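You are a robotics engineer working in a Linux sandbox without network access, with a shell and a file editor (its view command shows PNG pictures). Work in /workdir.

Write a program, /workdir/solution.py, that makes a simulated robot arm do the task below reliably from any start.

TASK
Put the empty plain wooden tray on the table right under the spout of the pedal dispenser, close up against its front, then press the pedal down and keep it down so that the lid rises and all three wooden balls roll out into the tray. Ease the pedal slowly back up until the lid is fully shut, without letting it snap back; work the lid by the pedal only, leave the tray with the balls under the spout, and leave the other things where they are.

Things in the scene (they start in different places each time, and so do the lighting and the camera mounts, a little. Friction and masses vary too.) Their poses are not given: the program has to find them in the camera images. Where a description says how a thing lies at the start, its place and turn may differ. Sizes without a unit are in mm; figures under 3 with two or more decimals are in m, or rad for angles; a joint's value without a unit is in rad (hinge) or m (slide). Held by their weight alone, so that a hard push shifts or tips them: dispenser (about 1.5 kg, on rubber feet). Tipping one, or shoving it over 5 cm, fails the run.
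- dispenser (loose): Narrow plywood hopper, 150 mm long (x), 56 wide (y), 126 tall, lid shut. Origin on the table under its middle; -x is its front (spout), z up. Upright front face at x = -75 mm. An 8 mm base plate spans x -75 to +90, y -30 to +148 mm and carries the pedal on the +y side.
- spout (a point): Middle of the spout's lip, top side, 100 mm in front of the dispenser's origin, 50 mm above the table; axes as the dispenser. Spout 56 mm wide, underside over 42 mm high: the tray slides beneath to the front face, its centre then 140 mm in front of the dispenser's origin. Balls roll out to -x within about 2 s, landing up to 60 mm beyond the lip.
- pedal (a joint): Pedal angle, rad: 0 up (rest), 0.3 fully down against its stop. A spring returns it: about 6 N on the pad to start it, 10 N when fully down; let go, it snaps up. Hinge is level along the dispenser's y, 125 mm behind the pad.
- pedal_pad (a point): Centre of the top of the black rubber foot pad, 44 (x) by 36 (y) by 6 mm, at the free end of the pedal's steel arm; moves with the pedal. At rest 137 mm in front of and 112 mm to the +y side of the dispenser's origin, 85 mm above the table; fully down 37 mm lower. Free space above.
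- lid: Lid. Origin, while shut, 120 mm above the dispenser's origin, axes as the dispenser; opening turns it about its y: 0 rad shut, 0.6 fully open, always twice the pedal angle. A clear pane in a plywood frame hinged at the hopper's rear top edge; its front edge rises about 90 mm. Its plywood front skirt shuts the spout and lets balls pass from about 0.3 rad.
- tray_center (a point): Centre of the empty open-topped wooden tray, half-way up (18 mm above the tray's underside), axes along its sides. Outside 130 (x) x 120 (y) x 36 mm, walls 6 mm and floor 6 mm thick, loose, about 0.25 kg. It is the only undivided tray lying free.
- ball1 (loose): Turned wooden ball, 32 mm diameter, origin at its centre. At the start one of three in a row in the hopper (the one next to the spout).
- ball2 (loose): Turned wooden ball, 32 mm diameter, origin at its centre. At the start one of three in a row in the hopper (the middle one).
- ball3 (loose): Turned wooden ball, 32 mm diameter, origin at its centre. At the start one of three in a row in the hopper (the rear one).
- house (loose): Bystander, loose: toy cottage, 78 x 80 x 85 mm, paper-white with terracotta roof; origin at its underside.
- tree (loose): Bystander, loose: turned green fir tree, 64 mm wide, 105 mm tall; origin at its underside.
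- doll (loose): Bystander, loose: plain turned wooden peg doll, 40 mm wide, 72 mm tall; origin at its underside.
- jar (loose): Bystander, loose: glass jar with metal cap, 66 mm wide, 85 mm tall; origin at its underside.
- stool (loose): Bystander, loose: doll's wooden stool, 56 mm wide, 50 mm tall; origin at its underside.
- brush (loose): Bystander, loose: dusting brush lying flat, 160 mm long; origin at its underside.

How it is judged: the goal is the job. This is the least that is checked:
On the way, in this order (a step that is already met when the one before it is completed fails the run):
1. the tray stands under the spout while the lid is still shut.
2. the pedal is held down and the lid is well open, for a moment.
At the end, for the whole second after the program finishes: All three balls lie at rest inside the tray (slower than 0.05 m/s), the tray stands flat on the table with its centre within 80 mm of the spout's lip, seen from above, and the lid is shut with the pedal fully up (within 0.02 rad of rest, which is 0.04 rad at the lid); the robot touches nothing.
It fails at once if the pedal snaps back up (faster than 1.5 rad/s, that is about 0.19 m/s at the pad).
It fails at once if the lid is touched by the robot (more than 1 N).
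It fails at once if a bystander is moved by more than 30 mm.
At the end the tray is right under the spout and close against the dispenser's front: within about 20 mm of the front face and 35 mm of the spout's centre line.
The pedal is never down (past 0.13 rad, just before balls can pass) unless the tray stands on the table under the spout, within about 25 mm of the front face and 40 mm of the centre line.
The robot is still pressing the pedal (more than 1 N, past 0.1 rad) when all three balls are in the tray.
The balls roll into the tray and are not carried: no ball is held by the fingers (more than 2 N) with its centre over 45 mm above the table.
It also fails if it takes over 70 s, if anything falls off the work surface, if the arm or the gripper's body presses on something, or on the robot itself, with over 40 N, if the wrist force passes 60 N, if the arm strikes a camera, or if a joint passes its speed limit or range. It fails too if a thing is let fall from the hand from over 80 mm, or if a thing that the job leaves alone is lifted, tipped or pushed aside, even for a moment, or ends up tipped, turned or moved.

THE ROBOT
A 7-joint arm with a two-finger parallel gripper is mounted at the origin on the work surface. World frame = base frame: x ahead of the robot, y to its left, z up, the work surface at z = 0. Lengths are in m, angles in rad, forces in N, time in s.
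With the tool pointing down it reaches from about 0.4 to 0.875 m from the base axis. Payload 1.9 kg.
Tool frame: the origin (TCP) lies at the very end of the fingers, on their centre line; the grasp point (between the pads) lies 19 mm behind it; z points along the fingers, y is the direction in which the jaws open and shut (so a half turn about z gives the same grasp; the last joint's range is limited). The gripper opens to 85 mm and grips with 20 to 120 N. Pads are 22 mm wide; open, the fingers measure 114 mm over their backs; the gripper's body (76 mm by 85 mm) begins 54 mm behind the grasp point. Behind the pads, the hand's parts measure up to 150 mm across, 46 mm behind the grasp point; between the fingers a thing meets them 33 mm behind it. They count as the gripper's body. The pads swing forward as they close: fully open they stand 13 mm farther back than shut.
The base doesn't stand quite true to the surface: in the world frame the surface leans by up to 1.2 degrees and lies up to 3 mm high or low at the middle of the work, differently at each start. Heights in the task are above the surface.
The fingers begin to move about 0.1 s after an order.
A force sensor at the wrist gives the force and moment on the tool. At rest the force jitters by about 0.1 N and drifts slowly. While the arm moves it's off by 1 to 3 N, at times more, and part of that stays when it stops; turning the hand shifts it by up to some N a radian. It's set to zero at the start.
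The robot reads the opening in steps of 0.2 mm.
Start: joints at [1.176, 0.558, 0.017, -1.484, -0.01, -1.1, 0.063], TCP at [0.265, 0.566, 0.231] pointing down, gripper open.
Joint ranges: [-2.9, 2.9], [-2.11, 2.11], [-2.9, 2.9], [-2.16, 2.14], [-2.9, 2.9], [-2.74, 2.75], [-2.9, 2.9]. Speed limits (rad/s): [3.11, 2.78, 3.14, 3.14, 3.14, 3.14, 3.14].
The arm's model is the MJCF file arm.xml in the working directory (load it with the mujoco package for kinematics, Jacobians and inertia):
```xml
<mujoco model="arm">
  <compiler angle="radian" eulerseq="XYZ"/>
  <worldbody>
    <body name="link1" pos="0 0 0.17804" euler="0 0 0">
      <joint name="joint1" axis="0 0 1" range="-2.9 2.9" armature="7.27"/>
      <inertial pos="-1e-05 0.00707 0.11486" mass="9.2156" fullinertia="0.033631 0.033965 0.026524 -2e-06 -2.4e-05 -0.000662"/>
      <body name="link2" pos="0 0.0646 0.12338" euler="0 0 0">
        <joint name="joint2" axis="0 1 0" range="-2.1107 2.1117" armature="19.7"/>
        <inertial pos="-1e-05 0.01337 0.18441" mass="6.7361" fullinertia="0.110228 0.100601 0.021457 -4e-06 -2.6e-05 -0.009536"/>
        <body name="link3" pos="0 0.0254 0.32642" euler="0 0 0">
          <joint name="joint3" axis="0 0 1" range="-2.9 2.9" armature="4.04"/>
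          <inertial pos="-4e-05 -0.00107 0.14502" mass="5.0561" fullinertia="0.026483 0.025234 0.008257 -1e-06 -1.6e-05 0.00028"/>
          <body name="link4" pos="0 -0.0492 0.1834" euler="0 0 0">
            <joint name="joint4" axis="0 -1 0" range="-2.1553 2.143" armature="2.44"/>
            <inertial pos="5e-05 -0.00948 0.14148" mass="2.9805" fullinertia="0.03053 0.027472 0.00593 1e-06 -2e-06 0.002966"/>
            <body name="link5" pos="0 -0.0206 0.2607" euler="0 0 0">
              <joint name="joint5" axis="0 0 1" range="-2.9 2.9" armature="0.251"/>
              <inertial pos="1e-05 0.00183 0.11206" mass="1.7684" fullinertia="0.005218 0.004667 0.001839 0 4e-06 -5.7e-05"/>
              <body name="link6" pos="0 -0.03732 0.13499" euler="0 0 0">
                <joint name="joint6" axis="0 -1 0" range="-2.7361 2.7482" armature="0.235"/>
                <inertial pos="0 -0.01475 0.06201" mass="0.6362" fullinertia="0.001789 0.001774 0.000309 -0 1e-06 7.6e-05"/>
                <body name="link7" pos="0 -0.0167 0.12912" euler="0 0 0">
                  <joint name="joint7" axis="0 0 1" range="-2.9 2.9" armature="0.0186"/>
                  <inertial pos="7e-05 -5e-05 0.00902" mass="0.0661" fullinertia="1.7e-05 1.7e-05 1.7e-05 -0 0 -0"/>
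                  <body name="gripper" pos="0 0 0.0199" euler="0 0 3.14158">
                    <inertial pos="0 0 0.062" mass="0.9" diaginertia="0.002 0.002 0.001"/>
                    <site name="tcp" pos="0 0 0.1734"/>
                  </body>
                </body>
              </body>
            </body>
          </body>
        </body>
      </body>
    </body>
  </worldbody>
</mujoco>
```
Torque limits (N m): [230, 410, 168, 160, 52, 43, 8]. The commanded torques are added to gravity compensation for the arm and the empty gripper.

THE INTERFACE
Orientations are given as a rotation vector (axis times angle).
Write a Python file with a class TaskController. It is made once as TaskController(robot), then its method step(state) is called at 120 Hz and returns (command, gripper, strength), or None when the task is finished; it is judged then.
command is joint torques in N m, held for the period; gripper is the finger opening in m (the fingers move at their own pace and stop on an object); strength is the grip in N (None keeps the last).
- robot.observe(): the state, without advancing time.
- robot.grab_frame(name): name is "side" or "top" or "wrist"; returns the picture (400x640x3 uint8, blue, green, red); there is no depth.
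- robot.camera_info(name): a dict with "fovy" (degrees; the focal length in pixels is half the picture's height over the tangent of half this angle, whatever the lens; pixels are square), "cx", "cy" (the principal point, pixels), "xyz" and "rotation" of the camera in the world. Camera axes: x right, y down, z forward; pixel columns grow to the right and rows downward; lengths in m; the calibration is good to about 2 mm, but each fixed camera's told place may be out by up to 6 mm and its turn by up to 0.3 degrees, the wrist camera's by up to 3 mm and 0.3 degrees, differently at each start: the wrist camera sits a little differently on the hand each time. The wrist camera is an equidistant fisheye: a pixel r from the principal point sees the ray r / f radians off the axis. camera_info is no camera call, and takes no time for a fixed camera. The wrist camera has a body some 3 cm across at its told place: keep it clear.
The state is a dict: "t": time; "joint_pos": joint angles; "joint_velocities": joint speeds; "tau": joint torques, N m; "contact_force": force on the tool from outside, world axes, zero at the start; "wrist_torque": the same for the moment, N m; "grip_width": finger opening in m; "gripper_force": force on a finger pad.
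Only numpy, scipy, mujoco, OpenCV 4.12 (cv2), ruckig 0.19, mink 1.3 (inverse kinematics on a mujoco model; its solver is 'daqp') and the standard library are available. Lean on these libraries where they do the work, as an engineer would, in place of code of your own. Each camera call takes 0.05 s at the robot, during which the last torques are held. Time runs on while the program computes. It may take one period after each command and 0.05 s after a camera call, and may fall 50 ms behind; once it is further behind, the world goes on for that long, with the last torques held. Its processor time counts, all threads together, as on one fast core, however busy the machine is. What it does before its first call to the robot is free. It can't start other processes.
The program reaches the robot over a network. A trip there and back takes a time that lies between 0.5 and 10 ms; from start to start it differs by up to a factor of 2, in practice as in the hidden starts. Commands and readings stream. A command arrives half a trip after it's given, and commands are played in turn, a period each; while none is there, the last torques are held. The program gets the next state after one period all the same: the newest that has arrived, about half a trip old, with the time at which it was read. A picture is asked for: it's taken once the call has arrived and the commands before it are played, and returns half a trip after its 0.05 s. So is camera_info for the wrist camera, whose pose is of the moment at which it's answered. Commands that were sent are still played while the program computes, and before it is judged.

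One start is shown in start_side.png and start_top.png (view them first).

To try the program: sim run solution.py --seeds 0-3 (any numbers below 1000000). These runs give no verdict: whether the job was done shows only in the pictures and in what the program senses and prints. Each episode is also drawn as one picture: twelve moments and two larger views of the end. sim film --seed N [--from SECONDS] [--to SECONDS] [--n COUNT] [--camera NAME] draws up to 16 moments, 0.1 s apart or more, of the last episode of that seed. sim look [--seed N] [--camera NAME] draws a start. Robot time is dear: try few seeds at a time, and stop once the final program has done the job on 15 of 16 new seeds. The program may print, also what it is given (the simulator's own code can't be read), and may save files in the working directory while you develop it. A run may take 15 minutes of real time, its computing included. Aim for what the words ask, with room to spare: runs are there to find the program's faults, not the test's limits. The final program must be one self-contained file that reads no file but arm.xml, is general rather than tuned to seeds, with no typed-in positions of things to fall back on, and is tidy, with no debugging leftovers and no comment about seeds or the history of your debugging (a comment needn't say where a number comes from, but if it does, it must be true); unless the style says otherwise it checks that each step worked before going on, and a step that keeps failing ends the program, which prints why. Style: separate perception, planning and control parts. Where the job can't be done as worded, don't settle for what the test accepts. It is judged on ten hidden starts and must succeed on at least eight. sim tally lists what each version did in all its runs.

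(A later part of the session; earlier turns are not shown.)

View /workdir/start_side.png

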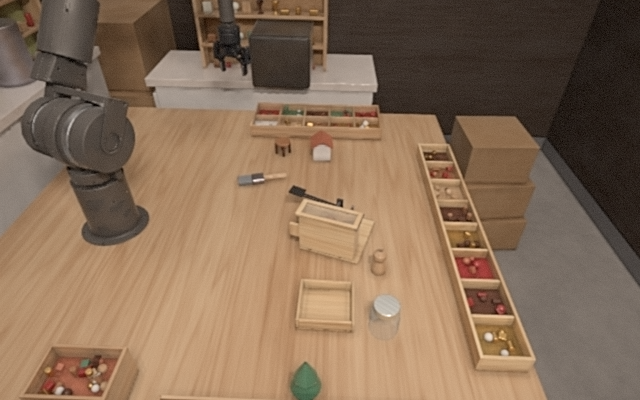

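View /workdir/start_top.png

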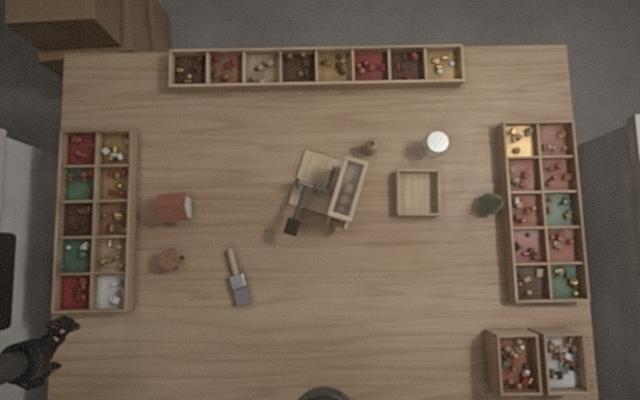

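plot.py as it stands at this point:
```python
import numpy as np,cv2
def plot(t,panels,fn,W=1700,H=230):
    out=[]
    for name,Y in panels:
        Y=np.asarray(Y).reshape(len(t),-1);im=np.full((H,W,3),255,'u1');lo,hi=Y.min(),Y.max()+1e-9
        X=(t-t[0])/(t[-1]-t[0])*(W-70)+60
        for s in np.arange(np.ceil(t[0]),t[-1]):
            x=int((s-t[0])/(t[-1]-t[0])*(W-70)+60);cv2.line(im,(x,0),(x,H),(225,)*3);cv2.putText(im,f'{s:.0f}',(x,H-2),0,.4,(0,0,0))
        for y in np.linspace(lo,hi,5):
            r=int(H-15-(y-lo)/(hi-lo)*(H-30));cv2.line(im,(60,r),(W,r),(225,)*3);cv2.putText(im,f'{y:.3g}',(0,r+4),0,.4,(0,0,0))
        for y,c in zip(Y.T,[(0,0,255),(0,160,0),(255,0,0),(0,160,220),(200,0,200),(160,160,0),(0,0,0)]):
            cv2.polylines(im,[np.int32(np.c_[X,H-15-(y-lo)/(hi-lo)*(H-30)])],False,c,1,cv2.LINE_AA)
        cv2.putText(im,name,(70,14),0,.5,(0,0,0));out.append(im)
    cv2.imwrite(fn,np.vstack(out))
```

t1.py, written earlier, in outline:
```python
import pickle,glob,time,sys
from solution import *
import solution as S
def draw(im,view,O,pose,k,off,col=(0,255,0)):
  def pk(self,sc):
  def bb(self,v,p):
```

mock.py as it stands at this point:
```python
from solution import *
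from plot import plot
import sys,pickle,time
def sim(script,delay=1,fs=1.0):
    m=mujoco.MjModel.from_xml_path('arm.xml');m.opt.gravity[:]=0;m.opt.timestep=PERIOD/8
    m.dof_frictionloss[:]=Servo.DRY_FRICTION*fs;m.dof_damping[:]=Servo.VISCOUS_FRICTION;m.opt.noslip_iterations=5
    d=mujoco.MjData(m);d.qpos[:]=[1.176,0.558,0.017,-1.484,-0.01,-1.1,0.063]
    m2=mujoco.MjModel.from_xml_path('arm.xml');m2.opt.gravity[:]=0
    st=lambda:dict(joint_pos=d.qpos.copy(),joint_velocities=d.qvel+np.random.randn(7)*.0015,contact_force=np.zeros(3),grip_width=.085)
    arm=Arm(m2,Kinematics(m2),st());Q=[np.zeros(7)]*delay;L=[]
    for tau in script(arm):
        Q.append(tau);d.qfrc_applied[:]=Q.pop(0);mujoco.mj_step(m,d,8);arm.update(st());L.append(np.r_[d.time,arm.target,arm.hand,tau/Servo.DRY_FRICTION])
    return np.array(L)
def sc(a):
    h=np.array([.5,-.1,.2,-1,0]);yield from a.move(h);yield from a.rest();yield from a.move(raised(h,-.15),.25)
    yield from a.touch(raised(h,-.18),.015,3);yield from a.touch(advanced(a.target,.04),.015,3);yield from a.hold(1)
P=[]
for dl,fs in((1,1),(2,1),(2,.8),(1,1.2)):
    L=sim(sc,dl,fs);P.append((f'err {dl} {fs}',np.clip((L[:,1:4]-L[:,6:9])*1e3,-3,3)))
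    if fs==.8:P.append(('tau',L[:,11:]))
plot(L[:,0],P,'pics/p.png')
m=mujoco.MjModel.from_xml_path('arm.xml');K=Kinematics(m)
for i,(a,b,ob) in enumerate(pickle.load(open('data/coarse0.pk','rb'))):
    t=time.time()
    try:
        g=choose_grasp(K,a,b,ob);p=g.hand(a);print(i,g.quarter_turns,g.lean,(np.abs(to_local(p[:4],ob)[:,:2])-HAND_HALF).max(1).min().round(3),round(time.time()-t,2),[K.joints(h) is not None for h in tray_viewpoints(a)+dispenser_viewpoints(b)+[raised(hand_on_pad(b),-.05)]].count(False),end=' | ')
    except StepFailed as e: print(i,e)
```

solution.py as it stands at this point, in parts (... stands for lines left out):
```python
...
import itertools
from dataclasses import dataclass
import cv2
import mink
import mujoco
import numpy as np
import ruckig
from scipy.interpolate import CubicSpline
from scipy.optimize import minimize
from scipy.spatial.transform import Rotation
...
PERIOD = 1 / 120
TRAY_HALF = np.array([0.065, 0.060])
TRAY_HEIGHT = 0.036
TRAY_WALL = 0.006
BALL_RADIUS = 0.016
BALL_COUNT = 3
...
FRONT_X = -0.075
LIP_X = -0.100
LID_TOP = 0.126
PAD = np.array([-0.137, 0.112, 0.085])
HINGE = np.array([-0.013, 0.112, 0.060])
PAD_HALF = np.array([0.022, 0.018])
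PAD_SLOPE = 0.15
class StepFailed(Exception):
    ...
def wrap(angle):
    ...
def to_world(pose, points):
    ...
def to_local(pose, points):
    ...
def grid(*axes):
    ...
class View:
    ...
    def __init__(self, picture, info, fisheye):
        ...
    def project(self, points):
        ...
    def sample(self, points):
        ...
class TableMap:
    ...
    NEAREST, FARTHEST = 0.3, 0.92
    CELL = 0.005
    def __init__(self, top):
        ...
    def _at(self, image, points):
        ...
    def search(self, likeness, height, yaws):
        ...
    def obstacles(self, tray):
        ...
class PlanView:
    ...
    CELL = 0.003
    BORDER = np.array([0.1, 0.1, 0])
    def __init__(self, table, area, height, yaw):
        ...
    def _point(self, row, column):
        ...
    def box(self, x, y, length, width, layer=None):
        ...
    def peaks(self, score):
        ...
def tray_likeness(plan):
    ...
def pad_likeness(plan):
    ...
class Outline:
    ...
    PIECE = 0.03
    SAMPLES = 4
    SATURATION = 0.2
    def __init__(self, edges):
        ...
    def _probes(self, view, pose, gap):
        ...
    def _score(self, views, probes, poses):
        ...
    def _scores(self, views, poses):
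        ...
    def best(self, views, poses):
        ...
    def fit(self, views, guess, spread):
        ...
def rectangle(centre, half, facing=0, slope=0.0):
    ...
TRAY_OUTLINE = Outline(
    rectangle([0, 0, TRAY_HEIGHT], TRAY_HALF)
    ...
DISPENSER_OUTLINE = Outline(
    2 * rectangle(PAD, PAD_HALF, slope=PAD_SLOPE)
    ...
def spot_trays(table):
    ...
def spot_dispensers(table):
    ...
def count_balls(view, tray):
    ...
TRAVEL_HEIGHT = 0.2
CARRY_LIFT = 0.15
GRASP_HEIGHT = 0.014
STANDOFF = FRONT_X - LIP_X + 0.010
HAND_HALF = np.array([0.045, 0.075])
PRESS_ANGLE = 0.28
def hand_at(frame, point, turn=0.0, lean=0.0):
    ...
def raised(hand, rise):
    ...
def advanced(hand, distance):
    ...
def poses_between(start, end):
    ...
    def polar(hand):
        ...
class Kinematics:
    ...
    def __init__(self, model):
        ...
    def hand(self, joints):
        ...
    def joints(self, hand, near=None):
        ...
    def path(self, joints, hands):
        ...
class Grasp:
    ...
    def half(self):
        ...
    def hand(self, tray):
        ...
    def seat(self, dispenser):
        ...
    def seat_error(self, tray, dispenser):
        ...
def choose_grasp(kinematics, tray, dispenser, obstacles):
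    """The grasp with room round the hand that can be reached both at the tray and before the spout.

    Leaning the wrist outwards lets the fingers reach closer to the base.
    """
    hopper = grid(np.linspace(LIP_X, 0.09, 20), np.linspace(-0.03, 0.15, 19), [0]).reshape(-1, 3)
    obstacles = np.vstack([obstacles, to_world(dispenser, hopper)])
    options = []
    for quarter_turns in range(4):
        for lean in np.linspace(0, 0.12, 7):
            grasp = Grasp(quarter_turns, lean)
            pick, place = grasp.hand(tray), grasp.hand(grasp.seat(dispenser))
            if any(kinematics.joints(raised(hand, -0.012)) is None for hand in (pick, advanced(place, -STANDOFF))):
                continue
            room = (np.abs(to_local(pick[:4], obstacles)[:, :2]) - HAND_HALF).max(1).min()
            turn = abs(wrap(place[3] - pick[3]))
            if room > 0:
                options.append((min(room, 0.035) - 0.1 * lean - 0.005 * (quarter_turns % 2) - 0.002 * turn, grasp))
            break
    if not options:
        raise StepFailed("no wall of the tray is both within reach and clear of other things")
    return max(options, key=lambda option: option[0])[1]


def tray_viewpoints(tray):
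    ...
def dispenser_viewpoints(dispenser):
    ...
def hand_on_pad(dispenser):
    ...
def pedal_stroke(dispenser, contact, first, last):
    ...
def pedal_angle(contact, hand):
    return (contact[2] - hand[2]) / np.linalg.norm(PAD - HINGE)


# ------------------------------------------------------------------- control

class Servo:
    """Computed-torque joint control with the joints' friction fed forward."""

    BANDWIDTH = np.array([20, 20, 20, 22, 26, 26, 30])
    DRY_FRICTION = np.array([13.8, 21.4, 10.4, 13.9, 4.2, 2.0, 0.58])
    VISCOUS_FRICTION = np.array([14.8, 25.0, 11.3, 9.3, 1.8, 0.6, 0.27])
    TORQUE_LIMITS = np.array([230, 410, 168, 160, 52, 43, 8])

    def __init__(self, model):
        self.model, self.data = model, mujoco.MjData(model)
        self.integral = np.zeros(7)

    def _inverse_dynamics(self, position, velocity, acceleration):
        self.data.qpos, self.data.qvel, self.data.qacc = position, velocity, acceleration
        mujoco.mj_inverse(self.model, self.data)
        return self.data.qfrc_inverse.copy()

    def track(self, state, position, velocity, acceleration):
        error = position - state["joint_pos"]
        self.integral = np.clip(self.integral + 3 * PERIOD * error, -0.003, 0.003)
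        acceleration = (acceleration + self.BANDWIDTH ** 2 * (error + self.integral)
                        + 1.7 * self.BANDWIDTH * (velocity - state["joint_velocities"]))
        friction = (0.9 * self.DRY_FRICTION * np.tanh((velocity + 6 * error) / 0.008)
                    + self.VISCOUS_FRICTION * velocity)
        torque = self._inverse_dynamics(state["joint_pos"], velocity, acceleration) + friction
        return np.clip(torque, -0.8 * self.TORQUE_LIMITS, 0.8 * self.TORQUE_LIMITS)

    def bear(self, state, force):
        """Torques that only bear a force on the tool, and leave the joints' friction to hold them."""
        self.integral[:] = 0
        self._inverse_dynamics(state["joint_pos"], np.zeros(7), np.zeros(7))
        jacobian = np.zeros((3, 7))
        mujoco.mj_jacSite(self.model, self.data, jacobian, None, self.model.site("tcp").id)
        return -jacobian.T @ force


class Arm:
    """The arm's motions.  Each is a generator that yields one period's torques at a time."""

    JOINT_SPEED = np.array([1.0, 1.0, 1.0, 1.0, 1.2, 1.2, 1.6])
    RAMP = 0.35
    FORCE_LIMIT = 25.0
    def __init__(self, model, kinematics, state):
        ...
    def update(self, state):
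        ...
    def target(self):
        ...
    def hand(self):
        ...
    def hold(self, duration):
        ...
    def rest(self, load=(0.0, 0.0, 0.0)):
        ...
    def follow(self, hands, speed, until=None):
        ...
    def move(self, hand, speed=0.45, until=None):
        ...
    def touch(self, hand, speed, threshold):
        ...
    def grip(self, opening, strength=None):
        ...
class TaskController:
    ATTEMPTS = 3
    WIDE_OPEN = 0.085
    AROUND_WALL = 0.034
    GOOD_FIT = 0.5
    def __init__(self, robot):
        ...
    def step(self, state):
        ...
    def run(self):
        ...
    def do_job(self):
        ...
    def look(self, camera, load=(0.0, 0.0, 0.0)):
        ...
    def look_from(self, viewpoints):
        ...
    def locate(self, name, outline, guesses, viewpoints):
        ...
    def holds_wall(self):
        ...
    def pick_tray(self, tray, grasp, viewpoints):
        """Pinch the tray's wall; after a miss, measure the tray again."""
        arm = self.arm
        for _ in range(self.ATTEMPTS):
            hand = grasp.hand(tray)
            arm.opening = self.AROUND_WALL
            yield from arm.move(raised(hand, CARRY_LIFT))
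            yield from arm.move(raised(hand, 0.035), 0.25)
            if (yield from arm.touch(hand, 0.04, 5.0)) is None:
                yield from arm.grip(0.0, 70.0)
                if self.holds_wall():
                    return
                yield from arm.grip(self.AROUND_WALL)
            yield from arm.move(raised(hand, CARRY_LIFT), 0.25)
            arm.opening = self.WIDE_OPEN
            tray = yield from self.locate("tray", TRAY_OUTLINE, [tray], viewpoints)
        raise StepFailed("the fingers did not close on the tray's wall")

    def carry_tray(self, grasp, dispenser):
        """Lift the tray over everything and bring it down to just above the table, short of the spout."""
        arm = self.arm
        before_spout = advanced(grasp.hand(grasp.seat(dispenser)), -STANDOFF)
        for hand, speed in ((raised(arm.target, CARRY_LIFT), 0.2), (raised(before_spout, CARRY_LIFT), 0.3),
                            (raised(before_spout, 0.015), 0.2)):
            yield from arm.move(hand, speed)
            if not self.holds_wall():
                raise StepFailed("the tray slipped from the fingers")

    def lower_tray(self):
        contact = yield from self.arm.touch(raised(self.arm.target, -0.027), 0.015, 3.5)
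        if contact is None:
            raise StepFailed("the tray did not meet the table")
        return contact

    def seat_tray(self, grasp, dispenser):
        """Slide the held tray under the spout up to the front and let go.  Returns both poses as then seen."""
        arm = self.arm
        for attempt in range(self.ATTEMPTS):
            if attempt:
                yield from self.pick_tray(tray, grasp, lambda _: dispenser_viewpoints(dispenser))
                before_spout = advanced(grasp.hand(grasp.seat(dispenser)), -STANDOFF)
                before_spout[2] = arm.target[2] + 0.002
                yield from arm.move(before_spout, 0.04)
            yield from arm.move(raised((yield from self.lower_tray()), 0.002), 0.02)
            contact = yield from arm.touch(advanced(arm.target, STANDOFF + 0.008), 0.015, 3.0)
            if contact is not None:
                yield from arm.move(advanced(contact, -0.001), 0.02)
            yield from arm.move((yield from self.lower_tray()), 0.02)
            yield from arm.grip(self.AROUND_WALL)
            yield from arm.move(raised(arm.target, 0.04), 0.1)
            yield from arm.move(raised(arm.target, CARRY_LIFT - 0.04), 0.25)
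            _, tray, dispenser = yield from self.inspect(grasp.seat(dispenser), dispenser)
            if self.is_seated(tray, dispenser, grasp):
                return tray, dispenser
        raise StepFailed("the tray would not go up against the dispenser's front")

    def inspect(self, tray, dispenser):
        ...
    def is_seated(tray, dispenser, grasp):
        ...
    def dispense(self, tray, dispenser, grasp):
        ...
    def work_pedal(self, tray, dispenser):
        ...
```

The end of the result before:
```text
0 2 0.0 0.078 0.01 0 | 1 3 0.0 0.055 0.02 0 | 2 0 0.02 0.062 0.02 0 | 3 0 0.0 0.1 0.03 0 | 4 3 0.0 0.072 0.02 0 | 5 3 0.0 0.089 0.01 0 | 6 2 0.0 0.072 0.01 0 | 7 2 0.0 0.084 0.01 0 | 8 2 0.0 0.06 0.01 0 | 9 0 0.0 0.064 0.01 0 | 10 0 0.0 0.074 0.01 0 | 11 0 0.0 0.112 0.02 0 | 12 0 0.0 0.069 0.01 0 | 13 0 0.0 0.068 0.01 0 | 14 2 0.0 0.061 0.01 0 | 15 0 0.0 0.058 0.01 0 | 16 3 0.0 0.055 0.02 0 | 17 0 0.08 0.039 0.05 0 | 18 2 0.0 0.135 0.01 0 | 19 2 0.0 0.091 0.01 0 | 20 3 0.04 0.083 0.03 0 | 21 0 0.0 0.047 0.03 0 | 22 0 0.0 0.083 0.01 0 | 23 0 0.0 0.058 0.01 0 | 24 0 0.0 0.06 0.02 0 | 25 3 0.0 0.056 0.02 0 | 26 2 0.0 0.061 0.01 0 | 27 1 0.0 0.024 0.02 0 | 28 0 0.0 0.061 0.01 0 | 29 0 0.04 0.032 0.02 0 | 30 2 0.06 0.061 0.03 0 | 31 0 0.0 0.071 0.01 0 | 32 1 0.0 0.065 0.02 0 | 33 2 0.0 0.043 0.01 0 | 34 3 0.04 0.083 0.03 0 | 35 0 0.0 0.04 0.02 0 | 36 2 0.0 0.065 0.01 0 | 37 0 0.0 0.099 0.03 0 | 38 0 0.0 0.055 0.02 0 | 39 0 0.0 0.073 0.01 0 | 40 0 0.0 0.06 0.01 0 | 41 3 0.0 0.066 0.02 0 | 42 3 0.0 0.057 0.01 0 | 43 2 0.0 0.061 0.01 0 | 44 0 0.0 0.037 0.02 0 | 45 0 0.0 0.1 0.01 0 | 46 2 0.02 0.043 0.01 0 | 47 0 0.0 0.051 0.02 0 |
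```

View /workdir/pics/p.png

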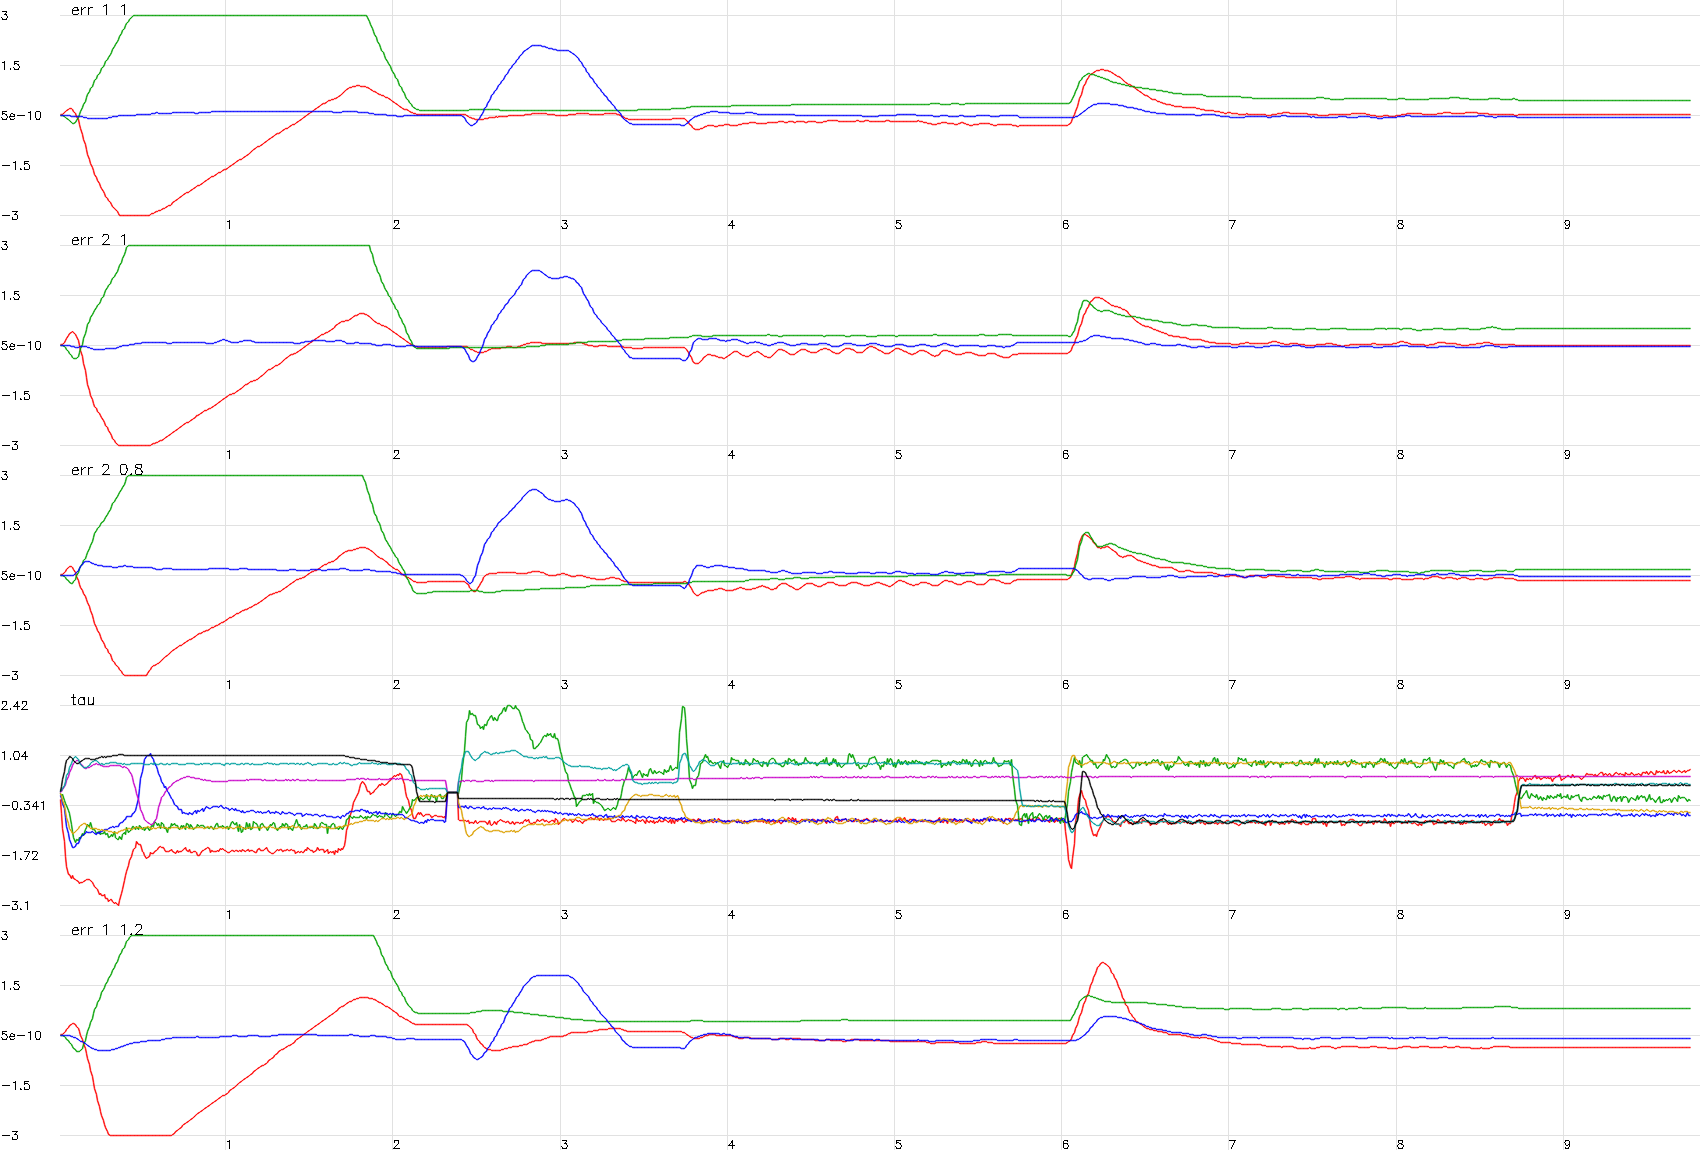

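```bash
cd /workdir; python - <<'E'
s=open('solution.py').read()
s=s.replace('''            if any(kinematics.joints(raised(hand, -0.012)) is None for hand in (pick, advanced(place, -STANDOFF))):
                continue
''','''            ends = [kinematics.joints(raised(hand, -0.012)) for hand in (pick, advanced(place, -STANDOFF))]
            if any(joints is None for joints in ends):
                continue
''').replace("turn = abs(wrap(place[3] - pick[3]))","twist = abs(ends[1][6] - ends[0][6])").replace("0.005 * (quarter_turns % 2) - 0.002 * turn","0.003 * (quarter_turns % 2) - 0.005 * twist")
open('solution.py','w').write(s)
E
cat > tail.py <<'E'

import pickle,time
_R=dict(log=[],views=[],fits=[],counts=[]);_C=[None]
def _t(): return round(_C[0].arm.state['t'],1)
_vi=View.__init__
def _v(self,p,i,fisheye): _vi(self,p,i,fisheye);self.idx=len(_R['views']);_R['views'].append((p,i,fisheye))
View.__init__=_v
_f=Outline.fit
def _fit(self,views,g,sp):
    r=_f(self,views,g,sp);n='tray' if self is TRAY_OUTLINE else 'disp'
    _R['fits'].append((n,[v.idx for v in views],g,sp,r[0],r[1]))
    if views[0].fisheye: print(_t(),n,r[0].round(4),'moved',((r[0]-g)*1e3).round(1),'score',round(float(r[1]),2))
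    return r
Outline.fit=_fit
_to=Arm.touch
def _touch(self,h,s,th):
    r=yield from _to(self,h,s,th);print(_t(),'touch',None if r is None else ('short by',round(np.linalg.norm((r-h)[:3])*1e3,1),'z',round(r[2]*1e3,1)),'w',self.state['grip_width']);return r
Arm.touch=_touch
_cg=choose_grasp
def choose_grasp(*a):
    g=_cg(*a);print(g);return g
_cb=count_balls
def count_balls(v,t):
    n=_cb(v,t);_R['counts'].append((v.idx,t,n));print(_t(),'balls',n);return n
_se=Grasp.seat_error
def _s(self,t,d):
    r=_se(self,t,d);print('   gap,offset',(np.array(r)*1e3).round(1));return r
Grasp.seat_error=_s
_st=TaskController.step
def _step(self,st):
    _C[0]=self;r=_st(self,st)
    _R['log'].append(np.r_[st['t'],self.arm.joints,st['joint_pos'],st['contact_force'],st['grip_width']])
    if r is None: pickle.dump(_R,open(f'data/run_{int(time.time()*1e3)}.pk','wb'))
    return r
TaskController.step=_step
E
cat > show.py <<'E'
import pickle,glob,sys
from solution import *
from plot import plot
from t1 import draw
def load(k): return pickle.load(open(sorted(glob.glob('data/run_*'))[k],'rb'))
if __name__=='__main__':
    R=load(int(sys.argv[1]));K=Kinematics(mujoco.MjModel.from_xml_path('arm.xml'));L=np.array(R['log'])
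    T=np.array([K.hand(q) for q in L[:,1:8]]);H=np.array([K.hand(q) for q in L[:,8:15]])
    plot(L[:,0],[('z',H[:,2]),('err',np.clip((T-H)[:,:3]*1e3,-4,4)),('F',L[:,15:18]),('w',L[:,18])],'pics/p.png',W=1900)
    ims=[]
    for i,(p,inf,f) in enumerate(R['views']):
        if not f: continue
        v=View(p,inf,f);im=p.copy()
        for n,idx,g,sp,r,sc in R['fits']:
            if i in idx: draw(im,v,TRAY_OUTLINE if n=='tray' else DISPENSER_OUTLINE,r,1,(0,0))
        ims.append(im)
    while len(ims)%3: ims.append(ims[0]*0)
    cv2.imwrite('pics/v.png',np.vstack([np.hstack(ims[i:i+3]) for i in range(0,len(ims),3)]))
E
cat solution.py tail.py > dev.py; sim run dev.py --seeds 0; python show.py -1
```

View /workdir/pics/v.png

View /workdir/pics/p.png

```text
seed 0: ran (19.06 s, 1.1 s of it while the program computed)
  peaks (forces smoothed over 0.04 s; joint_speed as a share of its limit): {'wrist_N': 30.9, 'joint_speed': 0.5}
  printed:
    4.1 disp [ 0.6897 -0.0354  0.0051 -0.7542] moved [ 2.1 -0.   5.1 18.8] score 0.87
    8.1 tray [ 0.526  -0.3178 -0.0021 -0.0948] moved [-9.4  4.6 -2.1  1.7] score 0.89
    Grasp(quarter_turns=3, lean=np.float64(0.0))
    11.5 touch None w 0.03404
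    Stopped: the hand ran into something.
seed 0 drawn, picture: /workdir/pics/film_3_0.png
1 run
```

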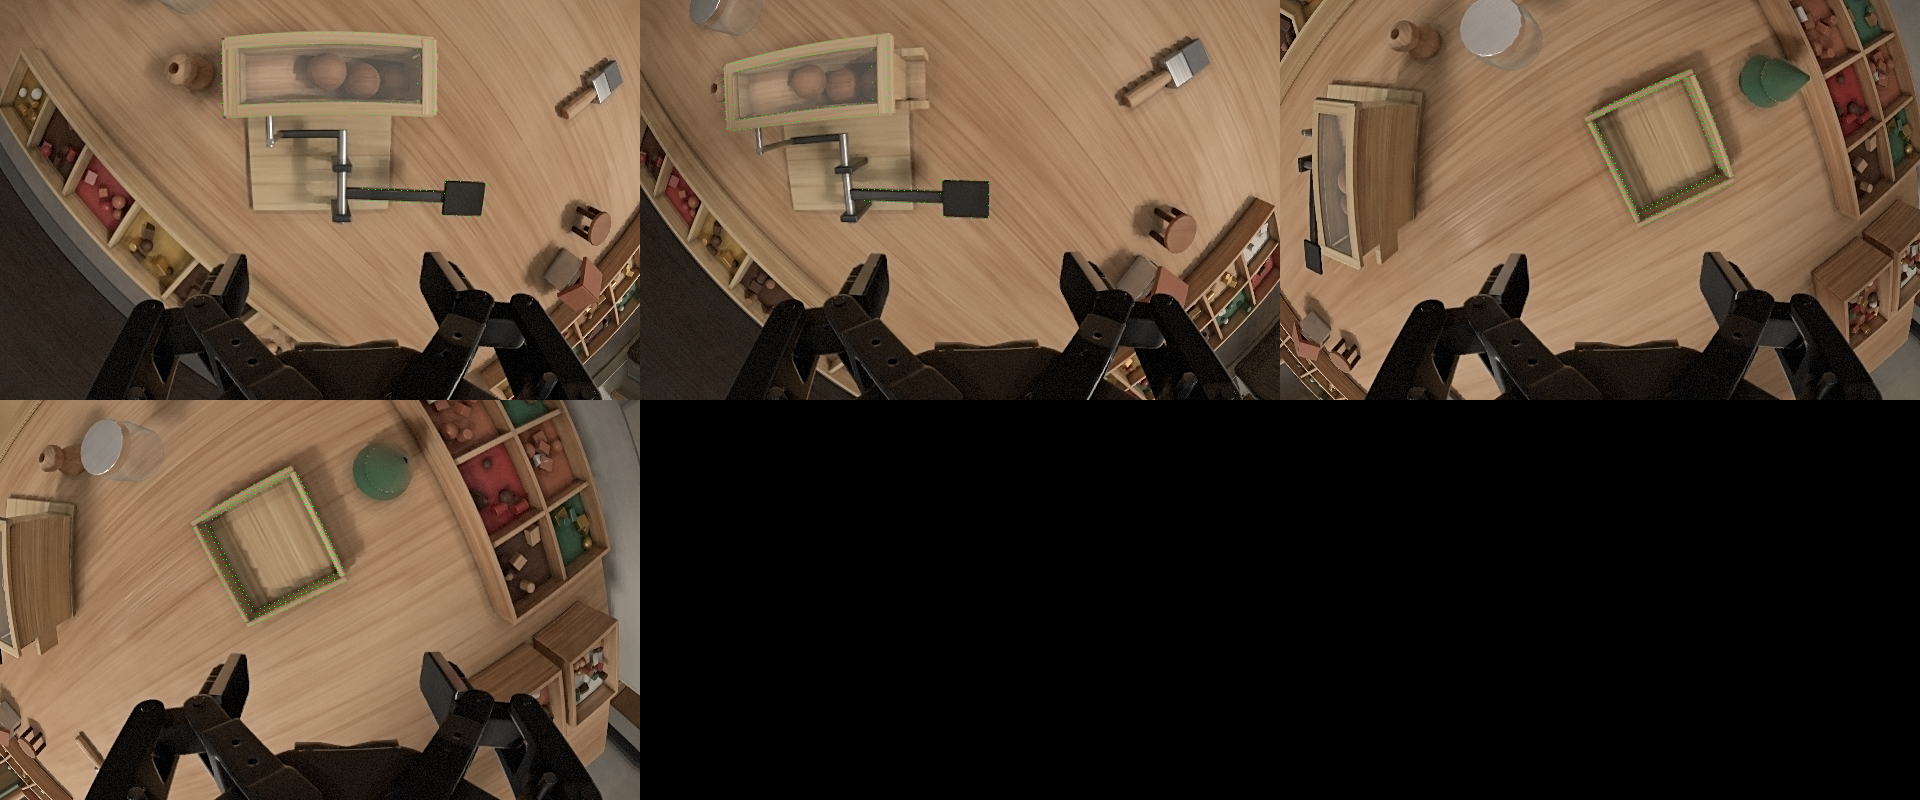

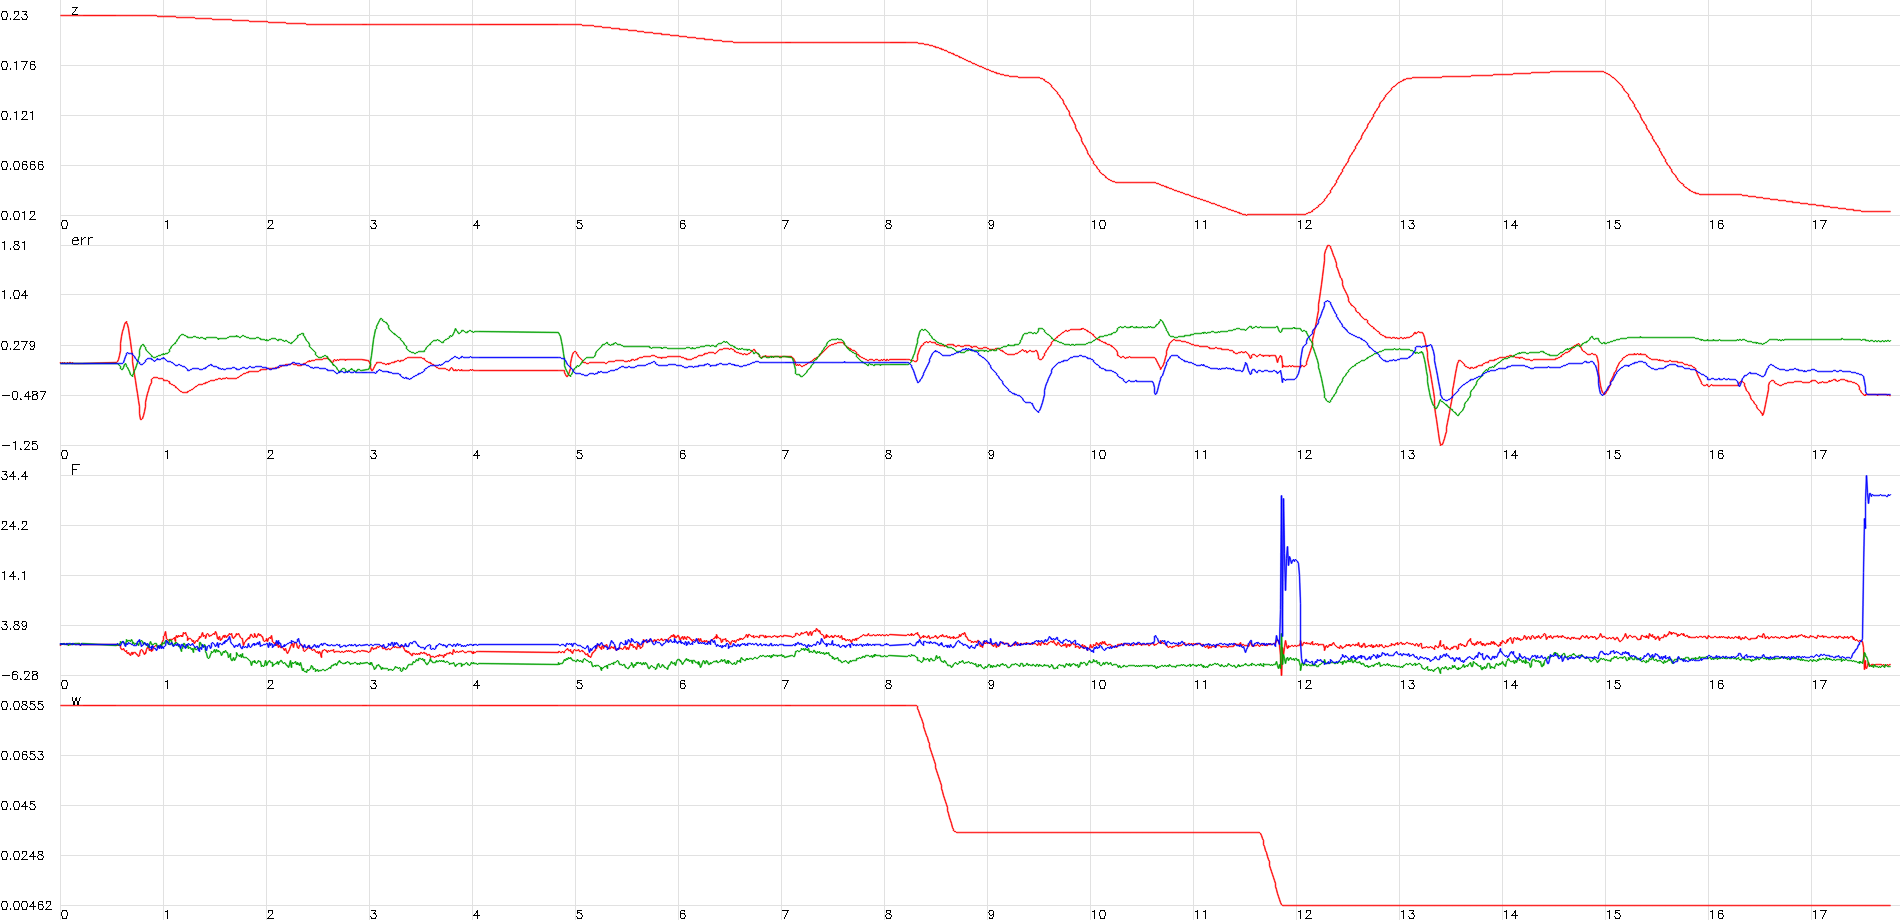

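```bash
cd /workdir; python - <<'E'
s=open('solution.py').read()
def rep(a,b):
    global s
    assert a in s,a
    s=s.replace(a,b)
rep("FORCE_LIMIT = 25.0","FORCE_LIMIT = 35.0")
rep("arm.grip(0.0, 70.0)","arm.grip(0.0, 50.0)")
rep("(raised(before_spout, 0.015), 0.2)","(raised(before_spout, 0.010), 0.2)")
rep("raised(self.arm.target, -0.027), 0.015, 3.5)","raised(self.arm.target, -0.025), 0.006, 1.8)")
rep('''            contact = yield from arm.touch(advanced(arm.target, STANDOFF + 0.008), 0.015, 3.0)
            if contact is not None:
''','''            contact = yield from arm.touch(advanced(arm.target, STANDOFF - 0.008), 0.02, 3.5)
            if contact is None:
                contact = yield from arm.touch(advanced(arm.target, 0.018), 0.006, 2.5)
            if contact is not None:
''')
open('solution.py','w').write(s)
E
cat solution.py tail.py > dev.py; sim run dev.py --seeds 0; python show.py -1
```

View /workdir/pics/v.png

View /workdir/pics/p.png

View /workdir/pics/film_4_0.png

```text
seed 0: ran (45.08 s, 1.45 s of it while the program computed)
  peaks (forces smoothed over 0.04 s; joint_speed as a share of its limit): {'wrist_N': 12.05, 'joint_speed': 0.5}
  printed:
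    4.1 disp [ 0.6897 -0.0354  0.0051 -0.7542] moved [ 2.1 -0.   5.1 18.8] score 0.87
    8.1 tray [ 0.526  -0.3178 -0.0021 -0.0948] moved [-9.4  4.6 -2.1  1.7] score 0.89
    Grasp(quarter_turns=3, lean=np.float64(0.0))
    11.5 touch None w 0.03404
    18.5 touch ('short by', np.float64(12.7), 'z', np.float64(16.8)) w 0.004995
    20.7 touch None w 0.004995
    22.2 touch ('short by', np.float64(11.3), 'z', np.float64(18.8)) w 0.004995
    23.5 touch ('short by', np.float64(22.8), 'z', np.float64(16.5)) w 0.004995
    28.2 tray [ 5.9450e-01  5.7400e-02  5.1000e-03 -5.4741e+00] moved [ 3.2  0.4  0.  -7.5] score 0.81
    28.2 disp [ 0.6881 -0.0339  0.0051 -0.7585] moved [-1.5  1.5  0.  -4.3] score 0.87
       gap,offset [-4.2  1.9]
    32.6 touch ('short by', np.float64(12.2), 'z', np.float64(90.2)) w 0.0
    37.1 balls 3
    43.3 tray [ 5.9470e-01  5.7200e-02  5.1000e-03 -5.4725e+00] moved [ 0.2 -0.2  0.   1.5] score 0.81
    43.3 disp [ 0.6885 -0.0343  0.0051 -0.7572] moved [ 0.3 -0.4  0.   1.3] score 0.86
       gap,offset [-4.   2.1]
    43.3 balls 3
    Done: the three balls are in the tray under the spout and the lid is shut.
seed 0 drawn, picture: /workdir/pics/film_4_0.png
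1 run
```

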